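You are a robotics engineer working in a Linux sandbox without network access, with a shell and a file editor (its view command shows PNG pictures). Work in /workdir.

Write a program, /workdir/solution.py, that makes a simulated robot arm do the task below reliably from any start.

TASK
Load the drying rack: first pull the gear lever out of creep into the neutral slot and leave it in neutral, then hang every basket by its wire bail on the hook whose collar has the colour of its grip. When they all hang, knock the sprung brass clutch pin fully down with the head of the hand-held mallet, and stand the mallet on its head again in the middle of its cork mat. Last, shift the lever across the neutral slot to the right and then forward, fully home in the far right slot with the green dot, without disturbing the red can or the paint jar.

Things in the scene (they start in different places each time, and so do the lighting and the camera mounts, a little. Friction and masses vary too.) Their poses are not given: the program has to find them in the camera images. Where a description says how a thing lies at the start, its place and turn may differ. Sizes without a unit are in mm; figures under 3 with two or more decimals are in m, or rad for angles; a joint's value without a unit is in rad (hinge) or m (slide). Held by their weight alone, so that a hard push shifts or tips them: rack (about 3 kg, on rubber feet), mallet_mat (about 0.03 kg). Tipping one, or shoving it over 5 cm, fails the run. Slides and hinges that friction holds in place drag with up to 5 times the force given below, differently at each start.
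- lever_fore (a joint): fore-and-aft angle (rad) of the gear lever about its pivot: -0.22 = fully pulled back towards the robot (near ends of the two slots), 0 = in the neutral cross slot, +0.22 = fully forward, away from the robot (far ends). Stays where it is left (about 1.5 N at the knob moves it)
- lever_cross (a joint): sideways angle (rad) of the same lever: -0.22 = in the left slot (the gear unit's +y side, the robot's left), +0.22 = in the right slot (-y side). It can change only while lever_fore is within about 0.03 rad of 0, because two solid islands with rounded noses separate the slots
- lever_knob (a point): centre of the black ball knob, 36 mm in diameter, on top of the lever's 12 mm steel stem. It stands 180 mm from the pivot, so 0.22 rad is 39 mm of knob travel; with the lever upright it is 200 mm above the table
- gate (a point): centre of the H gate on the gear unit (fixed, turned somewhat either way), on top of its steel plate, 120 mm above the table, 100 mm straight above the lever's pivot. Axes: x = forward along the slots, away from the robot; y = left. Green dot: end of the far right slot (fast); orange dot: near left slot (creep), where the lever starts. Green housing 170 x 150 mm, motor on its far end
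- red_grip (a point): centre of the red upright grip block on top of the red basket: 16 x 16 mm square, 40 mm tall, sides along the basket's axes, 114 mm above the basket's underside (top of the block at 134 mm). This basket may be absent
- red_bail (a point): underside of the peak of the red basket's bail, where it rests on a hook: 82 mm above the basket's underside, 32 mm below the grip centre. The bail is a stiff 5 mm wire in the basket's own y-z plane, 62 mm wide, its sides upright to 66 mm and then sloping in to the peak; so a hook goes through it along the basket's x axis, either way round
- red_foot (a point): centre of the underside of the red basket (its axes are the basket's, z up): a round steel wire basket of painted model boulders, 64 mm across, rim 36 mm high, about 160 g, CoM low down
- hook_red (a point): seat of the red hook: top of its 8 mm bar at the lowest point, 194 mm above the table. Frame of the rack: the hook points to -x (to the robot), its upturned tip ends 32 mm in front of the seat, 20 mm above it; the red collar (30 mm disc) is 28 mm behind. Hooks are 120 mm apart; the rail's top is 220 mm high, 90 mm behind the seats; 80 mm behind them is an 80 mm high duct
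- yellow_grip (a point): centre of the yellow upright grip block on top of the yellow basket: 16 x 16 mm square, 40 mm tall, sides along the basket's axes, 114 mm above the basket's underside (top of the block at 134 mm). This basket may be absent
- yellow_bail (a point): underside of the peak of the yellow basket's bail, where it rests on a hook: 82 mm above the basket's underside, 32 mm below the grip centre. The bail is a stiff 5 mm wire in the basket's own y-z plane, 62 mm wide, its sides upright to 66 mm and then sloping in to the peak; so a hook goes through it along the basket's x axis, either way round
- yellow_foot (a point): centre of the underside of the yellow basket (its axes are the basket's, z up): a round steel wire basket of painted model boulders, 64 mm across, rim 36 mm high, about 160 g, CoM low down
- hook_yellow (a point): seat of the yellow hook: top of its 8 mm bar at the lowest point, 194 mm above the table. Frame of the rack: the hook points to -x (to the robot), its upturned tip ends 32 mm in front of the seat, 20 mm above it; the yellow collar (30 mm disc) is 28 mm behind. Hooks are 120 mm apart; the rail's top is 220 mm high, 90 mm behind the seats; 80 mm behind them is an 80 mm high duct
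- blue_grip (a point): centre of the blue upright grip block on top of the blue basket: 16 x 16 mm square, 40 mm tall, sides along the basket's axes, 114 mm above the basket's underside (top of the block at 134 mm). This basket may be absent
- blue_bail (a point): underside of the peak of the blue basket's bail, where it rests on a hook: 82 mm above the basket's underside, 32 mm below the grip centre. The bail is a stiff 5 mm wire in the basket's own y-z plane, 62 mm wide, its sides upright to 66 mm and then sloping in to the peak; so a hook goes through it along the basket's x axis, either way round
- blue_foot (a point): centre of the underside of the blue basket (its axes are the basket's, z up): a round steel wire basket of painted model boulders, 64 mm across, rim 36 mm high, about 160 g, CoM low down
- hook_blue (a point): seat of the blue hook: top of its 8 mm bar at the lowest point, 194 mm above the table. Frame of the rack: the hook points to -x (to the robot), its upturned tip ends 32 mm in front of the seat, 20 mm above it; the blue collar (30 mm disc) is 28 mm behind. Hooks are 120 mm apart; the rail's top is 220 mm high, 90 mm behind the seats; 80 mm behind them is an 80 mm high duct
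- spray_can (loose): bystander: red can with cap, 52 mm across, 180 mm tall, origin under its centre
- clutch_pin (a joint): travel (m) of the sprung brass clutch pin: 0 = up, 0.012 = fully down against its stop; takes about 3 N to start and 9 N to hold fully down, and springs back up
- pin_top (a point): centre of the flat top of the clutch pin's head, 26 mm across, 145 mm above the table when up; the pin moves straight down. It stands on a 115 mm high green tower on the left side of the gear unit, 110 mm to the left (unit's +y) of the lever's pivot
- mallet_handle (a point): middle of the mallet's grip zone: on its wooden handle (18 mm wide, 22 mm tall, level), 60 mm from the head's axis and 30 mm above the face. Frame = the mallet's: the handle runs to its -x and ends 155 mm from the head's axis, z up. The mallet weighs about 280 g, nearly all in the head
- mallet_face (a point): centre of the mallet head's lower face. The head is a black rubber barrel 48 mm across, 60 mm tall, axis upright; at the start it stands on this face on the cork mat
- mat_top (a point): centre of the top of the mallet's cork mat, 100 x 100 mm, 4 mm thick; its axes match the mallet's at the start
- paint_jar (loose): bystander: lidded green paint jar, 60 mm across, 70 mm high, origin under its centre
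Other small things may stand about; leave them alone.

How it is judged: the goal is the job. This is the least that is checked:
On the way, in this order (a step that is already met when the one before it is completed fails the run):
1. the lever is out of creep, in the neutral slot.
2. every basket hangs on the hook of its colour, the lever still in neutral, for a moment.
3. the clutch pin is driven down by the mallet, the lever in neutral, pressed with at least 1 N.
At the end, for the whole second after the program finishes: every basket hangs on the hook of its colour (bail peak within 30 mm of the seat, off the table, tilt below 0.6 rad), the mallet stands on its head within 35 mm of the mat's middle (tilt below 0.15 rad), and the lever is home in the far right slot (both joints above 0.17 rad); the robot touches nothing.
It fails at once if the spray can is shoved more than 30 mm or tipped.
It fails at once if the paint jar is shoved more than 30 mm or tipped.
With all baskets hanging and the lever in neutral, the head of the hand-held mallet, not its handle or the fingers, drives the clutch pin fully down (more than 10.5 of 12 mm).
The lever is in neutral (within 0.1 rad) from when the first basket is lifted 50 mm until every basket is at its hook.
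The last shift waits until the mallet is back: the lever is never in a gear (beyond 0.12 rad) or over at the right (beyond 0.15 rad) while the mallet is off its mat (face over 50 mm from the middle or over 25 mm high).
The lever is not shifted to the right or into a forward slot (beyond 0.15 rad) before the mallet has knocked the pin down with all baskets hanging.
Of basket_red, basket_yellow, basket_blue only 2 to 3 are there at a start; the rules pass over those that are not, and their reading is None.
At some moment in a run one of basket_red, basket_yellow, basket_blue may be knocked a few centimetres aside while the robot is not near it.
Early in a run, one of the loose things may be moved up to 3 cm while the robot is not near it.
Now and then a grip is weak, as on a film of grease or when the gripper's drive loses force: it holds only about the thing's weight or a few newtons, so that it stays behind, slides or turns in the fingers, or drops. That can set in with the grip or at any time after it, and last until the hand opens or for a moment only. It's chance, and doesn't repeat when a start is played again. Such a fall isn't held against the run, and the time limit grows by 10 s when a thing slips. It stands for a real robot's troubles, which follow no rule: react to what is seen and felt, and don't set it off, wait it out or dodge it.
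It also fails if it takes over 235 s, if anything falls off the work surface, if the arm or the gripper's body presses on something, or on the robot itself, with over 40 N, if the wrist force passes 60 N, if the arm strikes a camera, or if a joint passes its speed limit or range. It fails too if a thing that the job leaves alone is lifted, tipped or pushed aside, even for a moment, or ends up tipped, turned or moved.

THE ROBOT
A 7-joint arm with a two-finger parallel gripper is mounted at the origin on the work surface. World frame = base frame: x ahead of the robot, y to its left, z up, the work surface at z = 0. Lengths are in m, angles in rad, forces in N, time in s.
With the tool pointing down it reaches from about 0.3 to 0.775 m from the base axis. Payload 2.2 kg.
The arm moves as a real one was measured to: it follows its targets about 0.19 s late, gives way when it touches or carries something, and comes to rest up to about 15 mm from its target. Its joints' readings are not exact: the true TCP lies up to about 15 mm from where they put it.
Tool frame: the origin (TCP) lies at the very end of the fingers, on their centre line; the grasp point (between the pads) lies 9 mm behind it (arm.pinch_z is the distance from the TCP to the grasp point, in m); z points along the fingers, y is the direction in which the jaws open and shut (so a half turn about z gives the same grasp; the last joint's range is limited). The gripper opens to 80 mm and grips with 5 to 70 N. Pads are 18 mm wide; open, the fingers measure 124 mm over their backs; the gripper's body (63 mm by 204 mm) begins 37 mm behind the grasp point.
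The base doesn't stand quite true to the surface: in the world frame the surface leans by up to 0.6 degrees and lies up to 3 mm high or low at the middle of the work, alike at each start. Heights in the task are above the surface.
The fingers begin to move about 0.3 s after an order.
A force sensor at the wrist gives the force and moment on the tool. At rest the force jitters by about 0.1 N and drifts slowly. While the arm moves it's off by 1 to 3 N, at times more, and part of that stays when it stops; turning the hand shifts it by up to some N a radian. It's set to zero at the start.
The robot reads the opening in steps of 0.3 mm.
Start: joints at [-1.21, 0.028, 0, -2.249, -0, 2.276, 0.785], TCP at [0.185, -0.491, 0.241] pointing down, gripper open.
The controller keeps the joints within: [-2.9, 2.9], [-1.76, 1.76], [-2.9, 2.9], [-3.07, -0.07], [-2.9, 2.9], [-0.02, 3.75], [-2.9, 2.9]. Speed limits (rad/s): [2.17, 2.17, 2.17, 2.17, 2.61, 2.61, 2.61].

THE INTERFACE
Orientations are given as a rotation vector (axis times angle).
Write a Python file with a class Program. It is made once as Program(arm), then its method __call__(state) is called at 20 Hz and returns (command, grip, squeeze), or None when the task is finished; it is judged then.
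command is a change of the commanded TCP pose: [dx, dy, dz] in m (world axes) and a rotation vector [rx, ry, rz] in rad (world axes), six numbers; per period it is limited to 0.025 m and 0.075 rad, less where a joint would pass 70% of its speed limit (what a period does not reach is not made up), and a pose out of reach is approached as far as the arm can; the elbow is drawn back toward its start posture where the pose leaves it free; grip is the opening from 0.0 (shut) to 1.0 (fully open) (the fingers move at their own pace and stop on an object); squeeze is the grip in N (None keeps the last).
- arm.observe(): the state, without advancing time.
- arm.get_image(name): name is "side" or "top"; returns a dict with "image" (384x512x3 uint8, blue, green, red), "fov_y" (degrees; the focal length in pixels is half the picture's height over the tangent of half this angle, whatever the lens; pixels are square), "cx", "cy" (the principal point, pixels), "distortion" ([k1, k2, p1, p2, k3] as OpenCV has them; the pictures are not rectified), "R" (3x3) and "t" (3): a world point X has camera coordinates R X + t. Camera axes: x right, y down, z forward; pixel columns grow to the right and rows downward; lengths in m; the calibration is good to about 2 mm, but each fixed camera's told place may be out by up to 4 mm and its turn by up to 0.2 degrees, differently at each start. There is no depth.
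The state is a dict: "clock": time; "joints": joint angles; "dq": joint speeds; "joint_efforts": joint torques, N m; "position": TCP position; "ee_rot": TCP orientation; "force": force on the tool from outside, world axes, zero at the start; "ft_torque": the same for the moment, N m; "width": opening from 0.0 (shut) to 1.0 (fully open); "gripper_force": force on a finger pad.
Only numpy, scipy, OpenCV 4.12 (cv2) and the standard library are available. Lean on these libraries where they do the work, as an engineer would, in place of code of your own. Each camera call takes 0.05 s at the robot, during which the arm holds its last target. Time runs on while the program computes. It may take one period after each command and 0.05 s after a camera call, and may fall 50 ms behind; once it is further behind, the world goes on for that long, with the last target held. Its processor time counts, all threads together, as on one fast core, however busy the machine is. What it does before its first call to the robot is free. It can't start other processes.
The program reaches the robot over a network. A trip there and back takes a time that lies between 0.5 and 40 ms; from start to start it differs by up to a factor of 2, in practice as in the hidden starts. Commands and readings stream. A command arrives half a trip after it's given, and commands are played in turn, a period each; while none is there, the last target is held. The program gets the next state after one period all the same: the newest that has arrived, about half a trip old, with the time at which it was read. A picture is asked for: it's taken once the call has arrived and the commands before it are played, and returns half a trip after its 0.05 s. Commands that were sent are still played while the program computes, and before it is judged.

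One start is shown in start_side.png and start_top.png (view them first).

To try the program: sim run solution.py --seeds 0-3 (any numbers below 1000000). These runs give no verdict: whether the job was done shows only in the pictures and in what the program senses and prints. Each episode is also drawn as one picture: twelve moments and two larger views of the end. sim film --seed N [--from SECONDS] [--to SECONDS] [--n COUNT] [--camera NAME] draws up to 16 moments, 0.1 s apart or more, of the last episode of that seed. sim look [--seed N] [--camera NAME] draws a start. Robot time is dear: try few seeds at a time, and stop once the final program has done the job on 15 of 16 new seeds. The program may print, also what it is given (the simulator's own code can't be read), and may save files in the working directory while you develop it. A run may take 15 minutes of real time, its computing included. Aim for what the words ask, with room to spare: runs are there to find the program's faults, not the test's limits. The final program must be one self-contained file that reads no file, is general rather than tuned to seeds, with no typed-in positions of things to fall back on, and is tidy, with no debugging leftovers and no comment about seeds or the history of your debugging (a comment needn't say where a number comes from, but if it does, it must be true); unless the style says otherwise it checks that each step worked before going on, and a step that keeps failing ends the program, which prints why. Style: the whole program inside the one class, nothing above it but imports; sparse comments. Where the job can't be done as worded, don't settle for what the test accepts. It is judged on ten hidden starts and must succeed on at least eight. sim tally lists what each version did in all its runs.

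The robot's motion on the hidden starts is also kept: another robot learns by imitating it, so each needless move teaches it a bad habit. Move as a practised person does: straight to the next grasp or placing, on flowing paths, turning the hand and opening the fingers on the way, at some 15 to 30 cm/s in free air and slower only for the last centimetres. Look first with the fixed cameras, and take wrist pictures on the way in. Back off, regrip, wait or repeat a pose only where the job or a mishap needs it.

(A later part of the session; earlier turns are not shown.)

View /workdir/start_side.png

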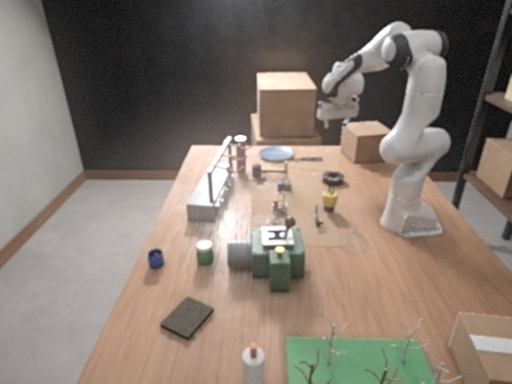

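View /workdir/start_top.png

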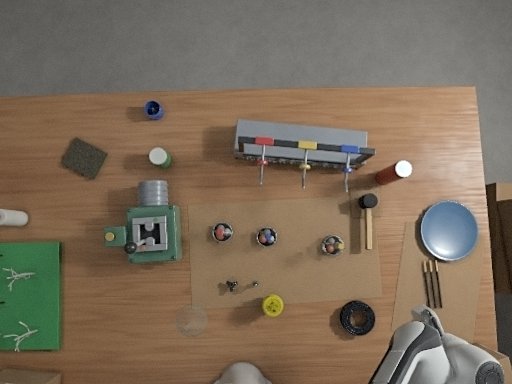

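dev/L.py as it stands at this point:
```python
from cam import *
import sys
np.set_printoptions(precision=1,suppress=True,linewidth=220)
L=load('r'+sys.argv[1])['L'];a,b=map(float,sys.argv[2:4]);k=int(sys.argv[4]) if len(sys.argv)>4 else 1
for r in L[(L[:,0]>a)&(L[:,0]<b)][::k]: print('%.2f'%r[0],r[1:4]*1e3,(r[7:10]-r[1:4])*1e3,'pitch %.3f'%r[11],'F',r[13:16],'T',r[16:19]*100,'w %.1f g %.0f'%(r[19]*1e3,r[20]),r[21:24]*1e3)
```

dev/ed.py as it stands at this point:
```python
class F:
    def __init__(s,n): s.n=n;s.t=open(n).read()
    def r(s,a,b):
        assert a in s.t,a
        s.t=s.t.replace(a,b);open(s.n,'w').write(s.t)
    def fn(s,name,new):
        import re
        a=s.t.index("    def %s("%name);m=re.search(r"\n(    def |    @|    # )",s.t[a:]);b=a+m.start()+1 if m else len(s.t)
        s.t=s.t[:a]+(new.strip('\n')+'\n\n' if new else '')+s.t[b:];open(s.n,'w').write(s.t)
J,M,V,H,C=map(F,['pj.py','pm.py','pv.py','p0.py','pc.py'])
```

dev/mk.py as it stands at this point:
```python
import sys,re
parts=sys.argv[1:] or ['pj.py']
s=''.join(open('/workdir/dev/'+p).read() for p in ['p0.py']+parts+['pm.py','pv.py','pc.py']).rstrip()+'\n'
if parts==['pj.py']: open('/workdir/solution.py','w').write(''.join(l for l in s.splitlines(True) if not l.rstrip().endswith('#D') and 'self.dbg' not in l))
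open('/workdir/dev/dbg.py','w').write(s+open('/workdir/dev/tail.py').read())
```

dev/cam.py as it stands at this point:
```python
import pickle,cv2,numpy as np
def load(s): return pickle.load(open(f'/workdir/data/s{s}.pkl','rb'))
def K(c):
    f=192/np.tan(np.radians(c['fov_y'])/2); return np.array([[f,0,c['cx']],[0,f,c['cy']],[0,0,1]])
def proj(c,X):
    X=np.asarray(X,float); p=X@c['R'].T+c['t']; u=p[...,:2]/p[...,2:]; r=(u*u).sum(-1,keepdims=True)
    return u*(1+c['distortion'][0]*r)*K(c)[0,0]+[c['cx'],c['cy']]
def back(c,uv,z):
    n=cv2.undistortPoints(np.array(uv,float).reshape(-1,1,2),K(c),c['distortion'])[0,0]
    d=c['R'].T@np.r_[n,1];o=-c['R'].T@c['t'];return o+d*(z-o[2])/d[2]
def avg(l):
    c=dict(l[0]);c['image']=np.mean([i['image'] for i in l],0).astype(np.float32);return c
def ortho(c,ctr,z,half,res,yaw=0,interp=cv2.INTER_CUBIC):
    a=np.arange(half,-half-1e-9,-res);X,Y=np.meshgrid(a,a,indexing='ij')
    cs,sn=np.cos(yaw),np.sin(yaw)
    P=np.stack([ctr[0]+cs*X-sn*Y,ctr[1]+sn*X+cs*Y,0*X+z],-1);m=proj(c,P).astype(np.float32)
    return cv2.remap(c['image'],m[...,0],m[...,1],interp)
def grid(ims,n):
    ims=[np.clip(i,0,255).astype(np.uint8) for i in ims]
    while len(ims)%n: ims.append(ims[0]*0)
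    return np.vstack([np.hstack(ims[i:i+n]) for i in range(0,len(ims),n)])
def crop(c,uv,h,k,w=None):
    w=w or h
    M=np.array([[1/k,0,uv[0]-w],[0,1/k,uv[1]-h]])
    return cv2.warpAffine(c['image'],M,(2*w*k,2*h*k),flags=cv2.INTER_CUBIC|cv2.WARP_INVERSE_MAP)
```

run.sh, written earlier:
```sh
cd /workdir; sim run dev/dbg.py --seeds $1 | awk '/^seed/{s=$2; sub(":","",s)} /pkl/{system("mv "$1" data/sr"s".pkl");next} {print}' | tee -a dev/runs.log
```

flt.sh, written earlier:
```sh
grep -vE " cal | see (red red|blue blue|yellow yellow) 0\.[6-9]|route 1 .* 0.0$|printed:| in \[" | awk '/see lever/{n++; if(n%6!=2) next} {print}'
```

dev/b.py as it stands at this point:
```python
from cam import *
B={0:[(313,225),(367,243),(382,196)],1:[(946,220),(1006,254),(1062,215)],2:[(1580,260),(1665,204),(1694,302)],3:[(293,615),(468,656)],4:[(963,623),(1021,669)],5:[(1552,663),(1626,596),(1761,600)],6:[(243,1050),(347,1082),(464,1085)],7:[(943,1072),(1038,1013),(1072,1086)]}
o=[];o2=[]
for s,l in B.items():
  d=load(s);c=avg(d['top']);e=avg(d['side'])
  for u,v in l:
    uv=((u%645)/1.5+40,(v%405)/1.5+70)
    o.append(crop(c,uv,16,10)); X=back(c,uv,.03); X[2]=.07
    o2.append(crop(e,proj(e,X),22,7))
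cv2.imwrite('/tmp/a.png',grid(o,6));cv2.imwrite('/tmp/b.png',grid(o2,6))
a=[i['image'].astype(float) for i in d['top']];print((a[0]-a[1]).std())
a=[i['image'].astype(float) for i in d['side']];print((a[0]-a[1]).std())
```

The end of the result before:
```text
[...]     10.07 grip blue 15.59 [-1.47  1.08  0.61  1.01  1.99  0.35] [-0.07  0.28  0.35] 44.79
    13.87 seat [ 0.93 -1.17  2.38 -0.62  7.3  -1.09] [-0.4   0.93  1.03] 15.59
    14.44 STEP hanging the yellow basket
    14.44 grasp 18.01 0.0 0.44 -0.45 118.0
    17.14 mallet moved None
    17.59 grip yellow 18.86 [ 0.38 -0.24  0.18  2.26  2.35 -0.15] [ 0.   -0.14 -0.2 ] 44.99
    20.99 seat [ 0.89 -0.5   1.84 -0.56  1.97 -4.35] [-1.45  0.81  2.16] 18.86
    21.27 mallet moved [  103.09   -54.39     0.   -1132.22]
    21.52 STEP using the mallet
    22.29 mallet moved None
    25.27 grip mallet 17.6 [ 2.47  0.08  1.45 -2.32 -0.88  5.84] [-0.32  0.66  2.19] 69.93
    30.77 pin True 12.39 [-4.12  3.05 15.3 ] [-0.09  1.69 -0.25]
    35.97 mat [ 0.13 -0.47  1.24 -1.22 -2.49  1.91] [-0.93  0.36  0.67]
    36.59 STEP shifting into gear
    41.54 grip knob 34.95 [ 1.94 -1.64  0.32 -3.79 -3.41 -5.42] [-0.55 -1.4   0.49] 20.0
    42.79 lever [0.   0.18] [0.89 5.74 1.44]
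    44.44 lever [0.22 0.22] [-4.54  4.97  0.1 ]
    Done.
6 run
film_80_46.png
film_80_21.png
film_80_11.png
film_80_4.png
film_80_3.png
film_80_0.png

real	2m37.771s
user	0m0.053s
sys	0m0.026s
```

```bash
cd /workdir/dev; python3 L.py 0 33.8 39.6 4; python3 L.py 0 42.8 44 3;echo;  python3 L.py 4 11.5 14 3; cd ..; sim film --seed 0 --from 34 --to 45 --n 12 --camera side
```

View /workdir/pics/film_80_0.png

```text
33.83 [ 443.1 -300.8   33. ] [0.5 1.2 0.5] pitch 0.000 F [-1.6 -1.5  0.1] T [-29.2  17.3  -0.8] w 19.6 g 1 [ 1.9 -1.8 -2.1]
34.02 [ 443.1 -300.8   42.1] [ 0.6  1.  -8.6] pitch -0.000 F [-2.4  0.1  1.4] T [12.8 19.9  5.2] w 17.6 g 70 [ 1.7 -2.2 -2.3]
34.23 [ 443.1 -300.8   82.1] [  0.8   0.9 -48.3] pitch -0.001 F [-1.5 -0.7 -3.1] T [ 0.9 20.2  1. ] w 17.6 g 70 [ 1.5 -2.6 -2. ]
34.42 [ 443.1 -300.8  138.1] [  4.8  -1.6 -89. ] pitch -0.011 F [-1.9 -1.  -5. ] T [ 1.4 21.8  2. ] w 17.6 g 70 [ 0.9 -2.5 -0.3]
34.62 [ 443.1 -300.8  194.2] [  9.7  -3.2 -92. ] pitch -0.011 F [-2.  -0.7 -3.1] T [-0.4 17.3  0.9] w 17.6 g 70 [ 0.1 -2.2  0.7]
34.83 [ 442.7 -298.9  243.1] [ 10.6  -4.9 -75.2] pitch -0.016 F [-1.3  0.3 -2.2] T [-1.3 18.3  1.7] w 17.6 g 70 [-0.8 -1.9  0.9]
35.02 [ 440.7 -289.2  272.6] [  8.7 -12.4 -49.4] pitch -0.018 F [-1.1 -0.4 -2.7] T [ 1.5 17.8  1.8] w 17.6 g 70 [-1.6 -1.7  0.5]
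35.23 [ 436.6 -269.2  292.8] [  7.6 -26.5 -35. ] pitch -0.017 F [-1.6 -1.1 -2.1] T [-3.8 22.9  1.4] w 17.6 g 70 [-2.2 -1.5  0.4]
35.42 [ 431.2 -242.6  302.3] [ 11.4 -39.2 -22.8] pitch -0.010 F [-1.2 -1.7 -1.3] T [-9.5  4.6  0.2] w 17.9 g 26 [-2.7 -1.2  1. ]
35.62 [ 422.2 -198.9  302.1] [ 18.3 -58.8  -8.9] pitch -0.003 F [-0.7 -1.2 -1.9] T [-7.6 13.7  0.2] w 17.6 g 70 [-3.9 -0.8  1.9]
35.83 [ 411.  -144.2  297.8] [ 22.6 -75.9  -0.6] pitch 0.003 F [-0.8 -0.9 -2.8] T [-9.6 12.2  0.3] w 17.6 g 70 [-5.  -0.9  2.7]
36.02 [399.8 -89.4 293.6] [ 21.9 -77.8   0.8] pitch 0.018 F [-1.3 -1.4 -1.9] T [-0.1 12.2  0.8] w 17.6 g 70 [-5.6 -1.2  3.2]
36.23 [388.6 -34.7 289.3] [ 20.1 -75.6   1.5] pitch 0.023 F [-1.7 -0.7 -3.4] T [ 6.6 10.9  0.8] w 17.6 g 70 [-5.9 -1.7  3.7]
36.42 [377.4  20.  285. ] [ 18.3 -75.2   2.4] pitch 0.021 F [-2.2 -0.2 -3. ] T [ 4.5 13.5  0.7] w 17.6 g 70 [-6.1 -2.3  4.1]
36.62 [366.2  74.7 280.8] [ 16.7 -75.3   3.1] pitch 0.017 F [-1.7 -0.5 -3.3] T [ 4.5 13.2  1.6] w 17.6 g 70 [-6.2 -2.9  4.4]
36.83 [355.  129.5 276.5] [ 14.9 -75.5   3.9] pitch 0.014 F [-1.2 -0.5 -2.6] T [ 5.4 12.5  0.3] w 17.6 g 70 [-6.1 -3.5  4.6]
37.02 [343.8 184.2 272.3] [ 12.3 -76.4   4.9] pitch 0.015 F [-0.2 -0.4 -2.8] T [ 7.  12.1  0.5] w 17.6 g 70 [-5.8 -4.   4.8]
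37.23 [332.6 238.9 268. ] [  6.4 -80.8   5.5] pitch 0.010 F [-1.3 -1.4 -2.6] T [ 5.9 16.8  1.4] w 17.6 g 70 [-5.  -4.3  4.9]
37.42 [321.4 293.6 263.7] [  4.1 -85.1   7.9] pitch -0.008 F [-1.1 -0.8 -2.9] T [ 5.9 18.3  0. ] w 17.6 g 70 [-3.9 -4.2  4.9]
37.62 [310.7 348.4 259. ] [  3.8 -85.9   9.9] pitch -0.013 F [-2.2 -1.1 -3.3] T [ 4.4 18.4  1.8] w 17.6 g 70 [-2.8 -3.8  4.6]
37.83 [306.6 393.7 250.4] [ -2.8 -77.   14.8] pitch -0.010 F [-1.8 -0.  -2.7] T [ 5.7 19.7  1.5] w 17.6 g 70 [-1.7 -3.5  4.3]
38.02 [313.8 413.3 237.7] [-16.  -48.2  21.6] pitch -0.013 F [-2.7  0.9 -2.1] T [14.7 24.6  1.6] w 17.6 g 70 [-0.6 -2.9  3.9]
38.23 [334.3 415.1 210. ] [-31.4 -19.3  37.5] pitch -0.007 F [-2.8  0.5 -2.1] T [17.6 27.2  1.7] w 17.6 g 70 [ 1.  -1.4  3.2]
38.42 [336.9 415.2 185.6] [-12.5 -11.1  40.3] pitch -0.005 F [-1.1 -0.8 -1.3] T [ 4.5 10.6  1.2] w 17.6 g 70 [1.6 0.7 2.7]
38.62 [336.9 415.2 179.2] [ 1.3 -9.3 14.1] pitch 0.011 F [-0.8 -0.8 -4.1] T [1.  4.9 1.2] w 17.6 g 70 [1.1 2.6 3.1]
38.83 [336.9 415.2 169.8] [ 2.  -5.7 11.8] pitch 0.011 F [-1.6 -3.1  3.2] T [-63.3 -18.8 -14.3] w 17.6 g 70 [0.6 5.  4.2]
39.02 [336.9 415.2 159.7] [ 2.6 -0.7 23. ] pitch -0.006 F [-0.9 -2.5  2.6] T [-54.3 -23.8 -12.6] w 17.6 g 70 [-0.4  5.9  2.1]
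39.23 [336.9 415.2 149.7] [ 2.6  0.8 25. ] pitch -0.009 F [-3.2 -2.8  6.1] T [-72.9  -8.7 -16.4] w 17.6 g 70 [-1.4  5.7 -1.4]
39.42 [336.9 415.2 189.1] [  3.4   2.4 -16.4] pitch -0.018 F [-3.4 -5.3 11.6] T [-129.4  -37.3  -28.7] w 17.6 g 70 [-2.6  4.9 -0.8]
42.83 [ 441.1 -285.5  170.3] [-17.2  46.2  29.3] pitch -0.003 F [-0.  -0.6 -2.7] T [-3.5 10.7  0.3] w 17.6 g 70 [-2.4  4.9  3.6]
42.98 [ 442.7 -296.4  151.4] [-14.3  34.2  35.8] pitch -0.000 F [-1.5 -0.3 -2.3] T [-2.8 17.2  0.5] w 17.6 g 70 [-1.1  4.4  3.3]
43.12 [ 443.4 -300.9  127.3] [-10.7  21.9  43.1] pitch 0.002 F [-1.6 -0.2 -2.7] T [-4.  14.3  0.4] w 17.6 g 70 [0.2 3.7 3.2]
43.27 [ 443.4 -301.1   90.7] [-7.3 11.9 59. ] pitch 0.004 F [-1.  -1.6 -1.6] T [-2.7 14.1  0.9] w 17.6 g 70 [1.3 2.8 3.3]
43.42 [ 443.4 -301.1   61.8] [-4.9  8.  61.5] pitch 0.003 F [-1.  -1.1 -1.9] T [-0.5  9.5  1. ] w 17.6 g 70 [1.9 1.9 3.5]
43.58 [ 443.4 -301.1   45.8] [-4.6  7.7 44. ] pitch 0.005 F [-1.  -0.4 -3.6] T [ 3.7 14.6  1.6] w 17.6 g 70 [2.3 1.3 3.7]
43.73 [ 443.4 -301.1   41.4] [-5.6  7.5 19.3] pitch 0.014 F [-1.6  0.  -3.8] T [ 5.9 16.8  1.5] w 17.6 g 70 [3.  0.3 4. ]
43.88 [ 443.4 -301.1   49.4] [-3.   4.6  0.4] pitch 0.008 F [-3.1  0.9  5.7] T [42.2  8.7  9.6] w 17.6 g 70 [ 4.2 -1.2  4.2]

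11.53 [534.2 -28.1 110. ] [-10.8   5.3 -15.2] pitch -0.692 F [ 0.1  0.4 -1.4] T [ 18.9 104.3   0.8] w 50.0 g 0 [ 6.6 -1.4  2.4]
11.68 [534.2 -28.1 110. ] [-2.1 -0.7 -6.3] pitch -0.717 F [ 0.7 -0.3 -0.5] T [14.9 99.6 -1.3] w 50.0 g 0 [ 8.2 -1.8  5.5]
11.92 [534.2 -28.1 110. ] [ 8.  -2.7 12.9] pitch -0.756 F [ 0.4 -0.4  0.9] T [14.4 95.3 -0.6] w 50.0 g 0 [ 6.8 -0.9  3.9]
12.07 [534.2 -28.1 110. ] [ 8.8  0.9 14.8] pitch -0.759 F [0.7 0.1 0.3] T [15.6 98.   0.8] w 50.0 g 0 [ 4.2 -0.8 -0.5]
12.22 [534.2 -28.1 110. ] [ 6.8  3.1 13.3] pitch -0.755 F [0.5 0.3 0.1] T [17.9 99.4  1.7] w 39.2 g 0 [ 1.9 -1.6 -4.7]
12.37 [534.2 -28.1 110. ] [ 4.6  2.2 10.4] pitch -0.749 F [ 0.7 -0.2  0.4] T [ 16.6 101.3   0.9] w 24.4 g 0 [ 0.4 -2.4 -8.1]
12.52 [533.3 -28.  110.2] [5.1 0.3 9.6] pitch -0.748 F [ 0.6  0.2 -0.1] T [27.4 97.3  3.8] w 18.1 g 45 [ -0.9  -2.6 -11. ]
12.67 [524.7 -26.8 112.7] [13.8 -1.   7.2] pitch -0.748 F [ 0.6 -0.   1. ] T [19.5 85.5 -1.5] w 15.8 g 9 [ -2.2  -2.7 -14. ]
12.82 [505.2 -24.2 118.1] [32.8 -3.6  1.2] pitch -0.746 F [1.2 0.1 1.4] T [18.3 79.5 -0.2] w 15.8 g 7 [ -3.7  -2.7 -16.7]
12.97 [483.7 -21.4 124.7] [ 46.5  -6.8 -12.9] pitch -0.698 F [1.1 0.2 0.6] T [29.5 78.9  4.5] w 15.8 g 7 [ -4.9  -2.6 -17.3]
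13.12 [468.9 -19.4 134.3] [ 45.2  -6.9 -26.5] pitch -0.596 F [ 1.  -0.2 -1.9] T [16.6 86.9 -0.5] w 14.8 g 7 [ -5.7  -2.4 -16.6]
13.35 [508.2 -25.5 109.8] [-15.3   2.1  20.1] pitch -0.492 F [-0.5 -0.1  2.2] T [10.7 62.9 -2.6] w 0.5 g 0 [ -3.6  -2.6 -19. ]
13.50 [508.2 -25.5 109.8] [-16.1   7.4  27.5] pitch -0.510 F [-0.5  0.5  1.1] T [19.9 73.   3.9] w 0.5 g 0 [  1.4  -4.5 -26.4]
13.65 [508.2 -25.5 109.8] [-6.2  2.2 17.9] pitch -0.552 F [0.2 0.2 0.4] T [15.9 70.8  1.1] w 11.3 g 0 [  4.3  -5.9 -33. ]
13.80 [508.2 -25.5 109.8] [ 0.5 -4.9 -2.1] pitch -0.555 F [ 0.9 -0.9 -0.6] T [14.9 76.2 -1.7] w 25.9 g 0 [  4.7  -5.  -34.4]
13.95 [507.5 -25.4 111. ] [  3.5  -5.1 -14.7] pitch -0.544 F [ 0.8 -0.3 -1. ] T [16.6 79.7 -1.1] w 40.7 g 0 [  4.   -3.4 -31.2]
picture: /workdir/pics/part_0_0.png
```

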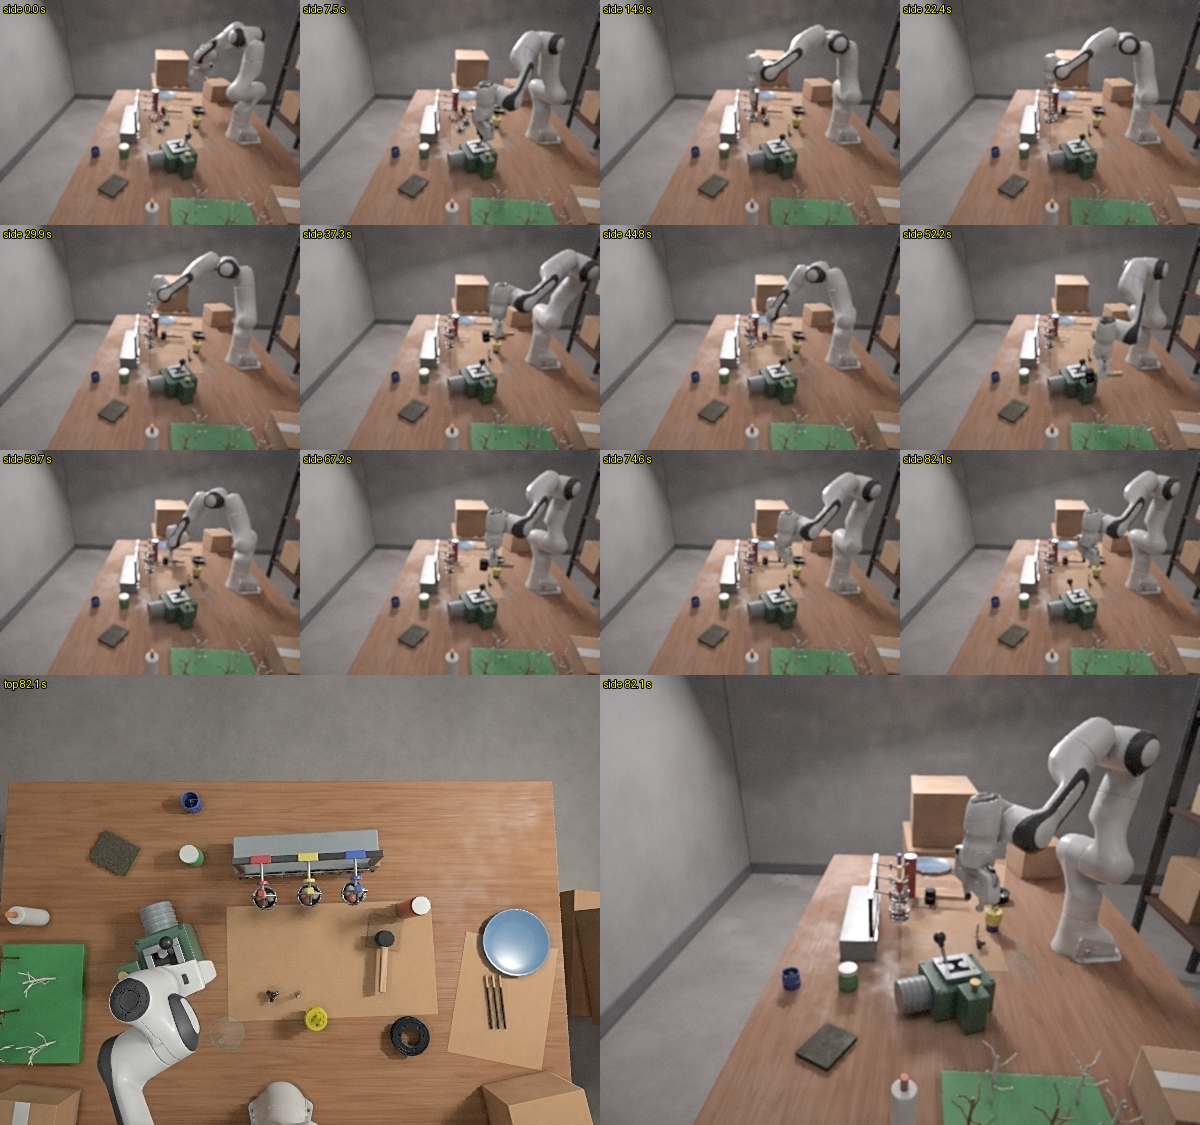

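```bash
cd /workdir/dev; export OMP_NUM_THREADS=1; python3 - <<'E'
from ed import *
T=F('tail.py');T.r("        if r is None:\n","""        if s.held and s.width>.008 and st['gripper_force']<.6*s.squeeze: s.W=getattr(s,'W',[])+[round(st['gripper_force'],1)]
        elif getattr(s,'W',0): s.log('WEAK',len(s.W),s.W[:8]);s.W=[]
        if r is None:
""")
M.r(M.t[M.t.index("        length, choice, route = build([swings[0]] * 2)"):M.t.index('        self.log("route"')],'''        tried = {}

        def improve(best, end):
            options = (build([*best[1][:end], swing, *best[1][end + 1:]]) for swing in swings)
            for length, choice, route in sorted(options, key=lambda option: option[0]):
                if length < best[0]:
                    if route.tobytes() not in tried:
                        tried[route.tobytes()] = length + crowding(route)
                    best = min(best, (tried[route.tobytes()], choice, route), key=lambda option: option[0])
            return best

        _, choice, route = min((functools.reduce(improve, order, (np.inf, [swings[0]] * 2, None))
                                for order in ((0, 1, 0), (1, 0, 1))), key=lambda option: option[0])
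''')
M.r("self._wait(lambda: np.linalg.norm((self.target - self.pose)[:3]) < within, 2, 10))","self._wait(lambda: np.linalg.norm((self.target - self.pose)[:3]) < within\n                                      and abs(self.state[\"dq\"]).max() < .25, 2, 10))")
J.r('''+ abs(skew) + 2 * skew ** 2)
''','''+ abs(skew) + 2 * skew ** 2
                    + 15 * (self._wrist_bend(np.hypot(*place[:2]), height, lean) - 3.55).clip(0))
''')
J.r("    def _threshold(",'''    @staticmethod
    def _wrist_bend(reach, height, lean):
        """Joint 6 with the arm in one plane."""
        out = reach - .21 * np.sin(lean) - .088 * np.cos(lean)
        down = .333 - height - .21 * np.cos(lean) + .088 * np.sin(lean)
        span, upper, fore = np.hypot(out, down), .3266, .3928
        corner = np.arccos(np.clip((span ** 2 + fore ** 2 - upper ** 2) / (2 * span * fore), -1, 1))
        return np.pi + .212 + lean + corner - np.arctan2(out, down)

    def _threshold(''')
J.r("self._lever_as_felt()[0] > .225, 1)","self._lever_as_felt()[0] > .212, 1.5)")
J.r('''        yield from self._take_knob((.22, .22))
''','''        yield from self._take_knob((.22, .22))
        if len(self.hung) < len(self.baskets) or not self._mallet_is_home():
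            raise self.Mishap("a basket or the mallet is out of place")
''')
J.r(J.t[J.t.index("        way_down = [self._moved(home"):J.t.index('        self.log("mat"')],'''        way_down = [self._moved(home, (0, 0, z)) for z in (.03, .01)]
        route = self._route(way_down, balls, load, floor=min(.19, self.target[2] + .03))
        if (yield from self._press([*route, self._moved(home, (0, 0, -.015))], 3.5, .035)) is None:
            raise self.Mishap("the mat does not take its weight")
''')
J.r(J.t[J.t.index("        yield from self._follow(self._route([pose(turn, .04)"):J.t.index("        self.way_out = [pose(turn, .04)]")],'''        route = self._route([pose(turn, .04), pose(turn, .012)], balls, load, floor=.19)
        stroke = yield from self._press([*route, pose(turn, -.04)], 12.5, .055, pose(turn, -.024)[2])
        depth = pose(turn, 0)[2] - self.pose[2]
        self.log("pin", stroke and stroke * 1e3, depth * 1e3, (self.pose - self.target)[:2] * 1e3, self.force)  #D
        self.knocked = stroke is not None and (stroke > .005 or .009 < depth < .017)
''')
J.fn('_lower','''
    def _lower(self, depth):
        """Go down until something takes the load's weight; False if nothing does."""
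        rest = self.force[2]

        def borne():
            return self.force[2] - rest > 2.2

        if not (yield from self._follow([self._moved(self.target, (0, 0, -depth))], .03, until=borne, most=36)):
            yield from self._wait(borne, .6)
        self.target[2], self.history = self.pose[2], []
        return borne()

    def _press(self, route, force, creep, bottom=0):
        """Follow a route down onto something until it pushes back this hard; gives how far it yielded, or None."""
        felt = collections.deque(maxlen=50)

        def push():
            return np.array(felt)[:, 0] - np.median(felt, 0)[0]

        def stop():
            felt.append((self.force[2], self.pose[2]))
            over = np.linalg.norm((self.pose - route[-1])[:2]) < .02 and len(felt) > 15
            return over and (push()[-1] > force or self.pose[2] < bottom)

        if not (yield from self._follow(route, creep=creep, until=stop, most=25)):
            yield from self._wait(stop, .7)
        self.target[2], self.history = self.pose[2], []
        return felt[np.flatnonzero(push() < 2)[-1]][1] - self.pose[2] if push()[-1] > force else None
''')
J.r("self._lower(.016, 2.2, .03)","self._lower(.016)");J.r("self._lower(.012, 2)","self._lower(.012)")
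D=F('dry.py');D.r(D.t[D.t.index("    def _lower"):D.t.index("    def _wait")],"    def _lower(s,*a): return True;yield\n    def _press(s,r,*a):\n        yield from s._follow(r[:-1]);return .01\n")
E
python3 mk.py; python3 dry.py | grep -E "R\(|l0.[67]"; time bash run.sh 100-107 | bash flt.sh | grep -vE "STEP|lever|grip knob"
```

```text
4 len 6.6 dq 0.05 q4 -2.85 q5 0.3 q6 3.66 q7 1.7  G[10 f0 l0.66 s-0.30 h110] G[13 f0 l0.11 s-0.45 h118]
5 len 8.0 dq 0.05 q4 -2.91 q5 0.3 q6 3.55 q7 1.8  G[10 f0 l0.66 s0.30 h118] G[39] G[39]
6 len 8.0 dq 0.05 q4 -2.90 q5 0.5 q6 2.86 q7 2.0  G[23 f0 l0.22 s-0.30 h118] R(10,5) G[39] G[23 f0 l0.11 s0.00 h118]
9 len 7.2 dq 0.29 q4 -2.79 q5 2.4 q6 3.19 q7 2.1  G[9 f0 l0.66 s-0.30 h110] G[25 f-2 l0.00 s0.00 h118]
seed 100: ran (47.1 s, 0.63 s of it while the program computed)
  peaks (forces smoothed over 0.04 s; joint_speed as a share of its limit): {'wrist_N': 20.12, 'joint_speed': 0.36}
    0.00 scene [-0.18 -0.21] {'yellow': array([-0.08, -0.15]), 'red': array([-0.18,  0.17])}
    6.86 grasp 39.18 0.0 0.0 0.0 118.0
    7.79 see yellow yellow -0.01 [0. 0. 0. 0.]
    7.89 found yellow 0.73 [ 31.61  13.06   0.   -32.03]
    9.88 grip red 15.59 [-0.54  0.8   0.9   0.22  1.66 -0.95] [0.06 0.68 0.72] 45.0
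    13.28 seat [ 1.3  -0.5   1.64 -4.13  4.08  0.04] [1.02 0.03 1.38] 15.59
    13.86 grasp 13.53 0.0 0.22 0.0 118.0
    17.18 grip yellow 15.59 [ 0.78  2.06  0.79  1.06 -2.42  5.02] [0.21 1.07 0.57] 44.95
    20.52 seat [ 1.58 -0.09  1.05 -0.72  2.43  0.47] [-0.29  1.34  3.87] 15.59
    24.79 grip mallet 17.6 [ 1.59  0.78  0.89 -1.56 -1.33  4.15] [0.11 1.28 1.78] 69.28
    30.29 pin 12.98 13.68 [-0.51  0.25] [-7.05 -2.17 13.42]
    35.64 mat [ 0.5   1.02 -0.95 -3.85 -4.64  5.2 ] [-2.83  3.63  8.91]
    Done.
seed 101: ran (54.46 s, 0.68 s of it while the program computed)
  peaks (forces smoothed over 0.04 s; joint_speed as a share of its limit): {'wrist_N': 18.23, 'joint_speed': 0.41}
    0.00 scene [-0.17 -0.22] {'yellow': array([-0.19, -0.03]), 'red': array([-0.15,  0.07]), 'blue': array([-0.09,  0.17])}
    7.03 grasp 18.22 0.0 0.0 0.0 118.0
    10.93 grip yellow 15.59 [-1.25  1.93  0.08  1.31  2.37  5.91] [-0.25 -0.01  0.14] 44.9
    14.33 seat [ 1.55 -0.11  1.6   1.9   4.48  2.87] [-0.63 -0.1   3.43] 15.59
    14.91 grasp 23.08 0.0 0.0 0.0 118.0
    17.63 grip red 15.59 [-0.87 -0.34  1.69  3.74 -3.71 -5.  ] [-0.97 -0.33  0.52] 44.98
    20.98 seat [ 1.95 -0.69  1.34  1.09  4.44  2.04] [-1.78 -0.89  3.71] 15.59
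    21.56 grasp 33.16 0.0 0.0 0.0 118.0
    23.98 grip blue 15.59 [-1.09 -0.38  1.02  2.69 -0.28 -2.1 ] [-0.77 -0.6  -0.07] 44.98
    28.03 seat [ 1.04 -0.08  1.67  0.33  2.42  7.29] [-0.73 -1.21  3.95] 15.59
    28.26 see red red 0.24 [   0.      0.      0.   3141.59]
    31.52 see red red 0.57 [ -3.08  -0.78   0.   119.59]
    32.02 grip mallet 17.6 [ 0.14  1.95  0.13 -1.5  -1.17  4.2 ] [-0.78 -0.29 -0.3 ] 69.43
    37.57 pin 12.37 14.07 [-0.63 -1.12] [-7.21 -2.43 11.55]
    42.87 mat [ 0.42  1.92 -0.68 -4.23 -4.74  6.19] [-3.78  1.35  7.49]
    Done.
seed 102: ran (57.53 s, 0.7 s of it while the program computed)
  peaks (forces smoothed over 0.04 s; joint_speed as a share of its limit): {'wrist_N': 20.06, 'joint_speed': 0.51}
    0.00 scene [-0.17 -0.21] {'red': array([-0.16, -0.15]), 'yellow': array([-0.05,  0.06])}
    7.22 grasp 8.17 0.0 0.0 -0.6 124.0
    12.14 grip yellow 0.5 [-0.51  0.49  0.57 -3.39  2.98  0.05] [-0.03  0.04  0.02] 0.0
    hanging the yellow basket: the fingers missed it
    14.82 see yellow yellow -0.31 [0. 0. 0. 0.]
    14.82 found yellow 0.89 [ 40.05  30.     0.   157.87]
    14.82 grasp 4.73 0.0 0.55 0.6 110.0
    18.38 grip yellow 20.11 [ 0.9   0.69 -0.19  1.58  2.77  2.44] [-0.13  0.23  0.29] 45.0
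    22.13 seat [ 1.92  1.    1.83  0.26 -0.95  4.83] [-1.01  0.45  2.15] 20.11
    22.67 grasp 39.18 0.0 0.0 0.0 118.0
    25.50 grip red 15.59 [-0.33  1.05  1.09  2.03  0.87  2.02] [-0.24  0.37  0.06] 44.95
    29.25 seat [ 1.83 -0.23  1.22 -1.64  7.36  1.2 ] [-1.37 -0.25  2.08] 15.59
    33.97 grip mallet 17.6 [ 2.37  0.56  0.49  0.76 -5.64  6.39] [0.11 0.36 1.65] 69.69
    39.87 pin 13.87 13.68 [-0.51 -0.06] [-4.73 -4.08 11.95]
    45.62 mat [ 0.75  0.42 -0.88 -4.05 -7.69  5.08] [-1.79  2.11  5.87]
    Done.
seed 103: ran (54.47 s, 0.72 s of it while the program computed)
  peaks (forces smoothed over 0.04 s; joint_speed as a share of its limit): {'wrist_N': 16.48, 'joint_speed': 0.4}
    0.00 scene [-0.19 -0.2 ] {'red': array([-0.14,  0.2 ]), 'blue': array([-0.13,  0.02])}
    7.42 grasp 39.18 0.0 0.0 0.0 118.0
    10.68 grip red 15.59 [-1.32 -0.41  1.18 -0.23  0.56  0.65] [-0.82  0.51  0.03] 44.71
    hanging the red basket: it slipped out of the fingers
    11.28 WEAK 9 [25.3, 5.8, 4.4, 4.3, 4.3, 4.3, 4.3, 4.3]
    13.60 grasp 39.18 0.0 0.0 0.0 118.0
    16.45 grip red 15.59 [-1.59 -0.32  1.68 -0.15  2.1  -2.19] [-0.6   0.06  0.74] 44.64
    19.75 seat [ 0.97 -0.42  1.53  0.01  8.03 -0.24] [-0.95 -0.16  2.56] 15.59
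    19.98 see blue blue -0.21 [0. 0. 0. 0.]
    20.07 found blue 0.85 [ 12.57 -36.19   0.     0.36]
    20.32 grasp 29.51 0.0 0.0 0.0 118.0
    23.57 grip blue 15.59 [-1.66  1.14 -0.05 -2.76  4.73  4.62] [ 0.    0.52 -0.94] 44.9
    27.23 seat [1.07 0.15 1.55 1.96 6.13 4.28] [-1.12  1.48  3.1 ] 15.59
    31.56 grip mallet 17.6 [ 0.27  1.86  0.2  -1.98 -1.03  6.7 ] [-0.24  1.02  0.5 ] 69.66
    31.96 WEAK 5 [21.6, 18.3, 17.9, 17.9, 17.9]
    37.26 pin 14.0 10.43 [ 1.05 -1.78] [-5.74 -1.66 11.86]
    42.71 mat [ 0.34  1.19  3.45  0.45 -0.72  2.43] [-1.4   1.83  2.48]
    Done.
seed 104: ran (49.88 s, 0.63 s of it while the program computed)
  peaks (forces smoothed over 0.04 s; joint_speed as a share of its limit): {'wrist_N': 18.39, 'joint_speed': 0.37}
    0.00 scene [-0.19 -0.2 ] {'red': array([-0.17,  0.15]), 'blue': array([-0.16, -0.22])}
    7.50 grasp 39.18 0.0 0.0 0.0 118.0
    10.77 grip red 15.59 [-1.52 -0.1   1.07  0.06  0.88  0.75] [-0.45  0.11  0.33] 44.97
    14.27 seat [-0.15 -0.17  2.63 -7.3   9.43 -0.17] [ 0.62 -0.02  1.12] 15.59
    14.84 grasp 39.18 0.0 0.0 0.0 118.0
    18.39 grip blue 15.59 [-1.12  2.28  0.24  0.    3.05  9.04] [-0.05  0.89 -0.22] 44.83
    21.84 seat [1.13 0.54 1.29 7.37 6.74 1.06] [0.13 0.99 3.45] 15.59
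    25.45 see red red 0.27 [  -1.48   -4.61    0.   3054.54]
    26.00 grip mallet 17.6 [ 0.97  1.79 -0.31 -1.65 -0.85  3.17] [0.01 0.36 0.69] 68.55
    32.05 pin 13.24 13.94 [ 0.4  -1.62] [-4.91 -3.62 12.04]
    37.80 mat [ 0.42  2.15 -0.97 -4.51 -5.9  10.46] [-3.21  2.95  7.7 ]
    Done.
seed 105: ran (61.9 s, 0.96 s of it while the program computed)
  peaks (forces smoothed over 0.04 s; joint_speed as a share of its limit): {'wrist_N': 20.98, 'joint_speed': 0.38}
    0.00 scene [-0.19 -0.22] {'blue': array([-0.09, -0.07]), 'red': array([-0.05,  0.05])}
    7.39 grasp 14.87 0.0 0.33 0.0 118.0
    10.86 grip red 15.59 [ 0.14 -0.18 -1.68  3.25  0.9  -3.01] [-0.8  -0.18 -1.29] 45.0
    13.86 seat [ 1.45  0.26  1.62 -2.17  3.82  2.8 ] [-1.07 -0.29  0.16] 15.59
    14.44 grasp 18.25 0.0 0.0 0.0 118.0
    17.61 grip blue 15.59 [-0.32  0.44  1.43  0.96  1.31  2.28] [-0.95  0.13  0.59] 44.95
    20.56 seat [ 1.66 -1.02  2.56 -3.32  6.5  -3.97] [-0.89  0.65  0.65] 15.59
    24.42 grip mallet 17.6 [ 2.13  0.41  1.24 -2.21 -3.97  6.94] [-1.41  0.39  2.17] 69.28
    30.17 pin 13.31 12.27 [-0.55  0.43] [-3.89 -4.13 11.42]
    35.62 mat [-1.68 -1.43  0.86  9.41 -0.79  1.51] [-2.56  0.92  3.73]
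    shifting into gear: the fingers missed it
    shifting into gear: the fingers missed it
    shifting into gear: the fingers missed it
    Stopped: shifting into gear failed 4 times
seed 106: ran (44.99 s, 0.74 s of it while the program computed)
  peaks (forces smoothed over 0.04 s; joint_speed as a share of its limit): {'wrist_N': 19.85, 'joint_speed': 0.33}
    0.00 scene [-0.2  -0.22] {'blue': array([-0.08, -0.13]), 'yellow': array([-0.16,  0.09])}
    6.92 grasp 39.18 0.0 0.0 0.0 118.0
    10.00 grip yellow 15.59 [-0.29  1.18  0.53  2.06  1.81 -1.15] [-0.48 -0.36  0.31] 44.69
    13.20 seat [-0.   -0.18  2.33  5.06  8.37 -0.05] [ 0.37 -0.23  0.56] 15.59
    13.78 grasp 14.57 0.0 0.0 0.0 118.0
    16.34 grip blue 15.59 [-1.04  1.77  2.5   0.17 -0.07  1.91] [-0.31 -0.3   0.22] 44.84
    19.19 seat [ 0.13 -0.3   2.43  0.55  6.29  3.56] [ 0.26 -0.1   1.16] 15.59
    23.13 grip mallet 17.6 [ 0.3  -0.36  1.83 -0.53  0.34 -0.73] [-1.4  -0.13  1.12] 68.77
    28.43 pin 12.9 14.18 [-1.1  -0.25] [-6.14 -3.75 11.28]
    33.53 mat [-0.08  1.83 -0.18 -4.63 -4.01  6.18] [-3.98  0.52  5.  ]
    38.74 see yellow yellow 0.23 [   0.      0.      0.   3141.59]
    41.92 see yellow yellow 0.37 [ -2.58   0.07   0.   145.23]
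    Done.
seed 107: ran (55.44 s, 0.75 s of it while the program computed)
  peaks (forces smoothed over 0.04 s; joint_speed as a share of its limit): {'wrist_N': 18.43, 'joint_speed': 0.45}
    0.00 scene [-0.21 -0.2 ] {'blue': array([-0.18, -0.25]), 'red': array([-0.02,  0.16]), 'yellow': array([-0.1 ,  0.01])}
    7.27 grasp 12.53 0.0 0.22 -0.15 118.0
    10.88 grip red 16.09 [-0.89  0.59  0.36  1.07  1.87 -0.92] [0.55 0.35 0.79] 44.99
    14.48 seat [ 1.92 -0.52  1.33 -0.54  1.22 -1.84] [-0.39  0.3   2.38] 16.09
    15.07 grasp 30.43 0.0 0.0 0.0 118.0
    17.54 grip yellow 15.59 [-0.85  1.25  1.76  3.46  0.52  1.91] [0.46 1.03 0.65] 44.93
    20.34 seat [ 1.79 -1.24  1.84  8.54  6.53 -3.19] [0.66 1.46 1.  ] 15.84
    20.34 WEAK 52 [21.1, 19.9, 19.7, 19.7, 19.7, 19.7, 19.7, 19.7]
    20.93 grasp 39.18 0.0 0.0 0.0 118.0
    24.23 grip blue 15.59 [ 1.45  1.42  1.04  1.88 -3.9   1.96] [0.37 1.47 1.4 ] 45.0
    27.88 seat [ 2.08 -0.59  1.01 -0.44  4.65  2.19] [-0.38  1.29  3.33] 15.59
    31.75 grip mallet 17.6 [ 0.88  0.96  0.34  1.2  -0.95  2.48] [-0.17  1.53  1.6 ] 69.2
    37.66 pin 13.67 9.61 [0.89 0.9 ] [-5.8  -1.43 10.36]
    43.48 mat [-1.29  0.25  3.66  1.55 -3.87 11.06] [-1.2   1.97  2.94]
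    43.81 see yellow yellow 0.07 [0. 0. 0. 0.]
    47.94 see yellow yellow 0.55 [  2.73  -1.81   0.   -68.25]
    Done.
8 run

real	2m17.986s
user	0m0.054s
sys	0m0.037s
```

```bash
cd /workdir/dev; awk '/^seed 105: /{p=1} /^seed 106/{p=0} p' runs.log | grep -E "lever|knob|shifting"; awk '/^seed 102: /{p=1} /^seed 103/{p=0} p' runs.log | sed -n 12,40p; python3 - <<'E'
from cam import *
D=load('r105');o=[ortho(c,D['gear'],.16,.12,.00075) for t,n,c in D['pics']]
for im,p in zip(o,D['pics']): cv2.putText(im,'%.1f'%p[0],(5,20),0,.7,(0,255,255),2)
cv2.imwrite('/tmp/a.png',grid(o[:24],6))
E
```

View /tmp/a.png

```text
    0.00 STEP shifting to neutral
    3.88 see lever [-0.19 -0.22] [-0.2  -0.22] [45.67 49.56 48.84] [78.68 81.23 77.16]
    5.91 grip knob 34.95 [ 3.56  0.51 -1.92 -2.05 -0.5  -6.07] [-0.25 -0.77 -0.44] 20.0
    6.86 lever [ 0.01 -0.22] [-3.61  0.16  0.07]
    10.36 see lever [ 0.01 -0.22] [ 0.01 -0.21] [48.44 51.9  48.89] [76.55 78.83 75.75]
    14.19 see lever [ 0.01 -0.21] [ 0.01 -0.22] [31.47 34.38 32.78] [51.17 53.19 51.04]
    15.18 see lever [ 0.01 -0.22] [ 0.01 -0.22] [30.82 33.95 31.9 ] [47.68 50.31 48.4 ]
    17.16 see lever [ 0.01 -0.22] [ 0.01 -0.22] [49.12 52.89 49.29] [78.33 80.77 77.45]
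    20.88 see lever [ 0.01 -0.22] [ 0.   -0.22] [44.35 47.78 44.91] [60.11 62.17 59.87]
    23.97 see lever [ 0.   -0.22] [ 0.01 -0.22] [50.02 53.79 50.73] [78.9  81.4  77.48]
    35.94 see lever [ 0.01 -0.22] [ 0.01 -0.22] [49.18 52.81 49.73] [79.62 81.92 78.51]
    36.24 STEP shifting into gear
    39.83 see lever [ 0.01 -0.22] [ 0.01 -0.21] [46.31 49.66 46.54] [76.82 79.3  75.88]
    41.75 grip knob 34.95 [ 2.86  0.71 -0.79 -1.42 -4.23 -7.05] [-0.98 -0.6   1.6 ] 20.0
    42.95 lever [0.01 0.19] [-2.23  5.73  2.18]
    43.90 lever [0.22 0.22] [-3.93  3.93  0.81]
    45.73 see lever [0.22 0.22] [0.23 0.22] [43.16 46.66 44.03] [37.55 40.62 42.26]
    45.73 see lever (0, 0.2) [0.02 0.21] [43.58 45.52 44.11] [91.22 98.43 93.45]
    45.73 STEP shifting into gear
    48.21 grip knob 0.5 [1.05 1.04 0.86 0.26 3.1  2.03] [-0.8  -0.37  0.02] 0.0
    shifting into gear: the fingers missed it
    50.33 see lever [0.02 0.21] [0.03 0.21] [47.75 49.72 48.51] [56.89 65.26 56.41]
    50.33 STEP shifting into gear
    53.25 grip knob 0.5 [ 0.31  0.18 -0.04  0.59  0.77 -4.14] [-0.32 -0.34 -0.11] 0.0
    shifting into gear: the fingers missed it
    55.38 see lever [0.03 0.21] [0.07 0.2 ] [52.21 54.61 53.67] [-18.74 -16.54 -21.8 ]
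    55.38 see lever (0, -0.2) [-0.02 -0.23] [60.65 73.51 52.67] [88.64 90.92 87.05]
    55.38 see lever (0, 0.2) [0.01 0.2 ] [44.14 45.98 44.7 ] [67.23 75.86 67.28]
    55.38 STEP shifting into gear
    58.27 grip knob 0.5 [ 0.07  0.16  0.38  0.88  0.53 -4.26] [-0.79 -0.27 -0.35] 0.0
    shifting into gear: the fingers missed it
    60.41 see lever [0.01 0.2 ] [0.01 0.2 ] [44.05 46.19 44.96] [65.9  75.04 66.44]
    60.41 STEP shifting into gear
    Stopped: shifting into gear failed 4 times
    5.14 see red red 0.81 [0.   0.01 0.   1.71]
    5.19 see yellow yellow 0.88 [0.01 0.02 0.   7.47]
    5.69 grip knob 34.95 [ 3.53  1.4  -2.63  0.17 -2.86 -5.77] [ 0.45 -0.06 -0.11] 20.0
    6.69 lever [ 0.01 -0.21] [-6.17  0.83  0.41]
    6.74 cal [0.16 0.11 0.    nan  nan]
    6.92 see red red 0.81 [-0.04  0.01  0.   -0.72]
    6.97 see yellow yellow 0.88 [ 0.02 -0.04  0.    2.46]
    7.22 STEP hanging the yellow basket
    7.22 grasp 8.17 0.0 0.0 -0.6 124.0
    7.22 route 26 [((0, 0), 0), ((0, 0), 0.12)] 2.86 0.0
    8.82 cal [ 0.42 -0.2  -0.     nan   nan]
    9.01 see yellow yellow 0.88 [-0.03  0.02  0.    1.92]
    9.06 see red red 0.8 [ 0.03 -0.04  0.   -1.02]
    11.21 cal [-0.    0.08  0.     nan   nan]
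    11.39 see red red 0.82 [-0.02  0.03  0.    7.26]
    11.49 see lever [ 0.01 -0.21] [-0.01 -0.2 ] [52.91 56.97 56.16] [155.27 155.14 155.2 ]
    12.14 grip yellow 0.5 [-0.51  0.49  0.57 -3.39  2.98  0.05] [-0.03  0.04  0.02] 0.0
    hanging the yellow basket: the fingers missed it
    12.19 cal [0.15 0.05 0.    nan  nan]
    12.38 see red red 0.82 [-0.02 -0.03  0.   -1.68]
    12.47 see lever [-0.01 -0.2 ] [-0.01 -0.2 ] [52.56 56.75 55.92] [154.2  153.98 153.98]
    12.93 route 22 [((0, 0), 0.12), ((0, 0), 0)] 8.06 0.0
    14.82 cal [ 0.83 -0.36 -0.     nan   nan]
    14.82 see red red 0.8 [ 0.01 -0.01  0.   -3.44]
    14.82 see yellow yellow -0.31 [0. 0. 0. 0.]
    14.82 found yellow 0.89 [ 40.05  30.     0.   157.87]
    14.82 see lever [-0.01 -0.2 ] [-0.01 -0.2 ] [36.87 41.37 40.54] [150.71 150.54 150.48]
    14.82 STEP hanging the yellow basket
    14.82 grasp 4.73 0.0 0.55 0.6 110.0
```

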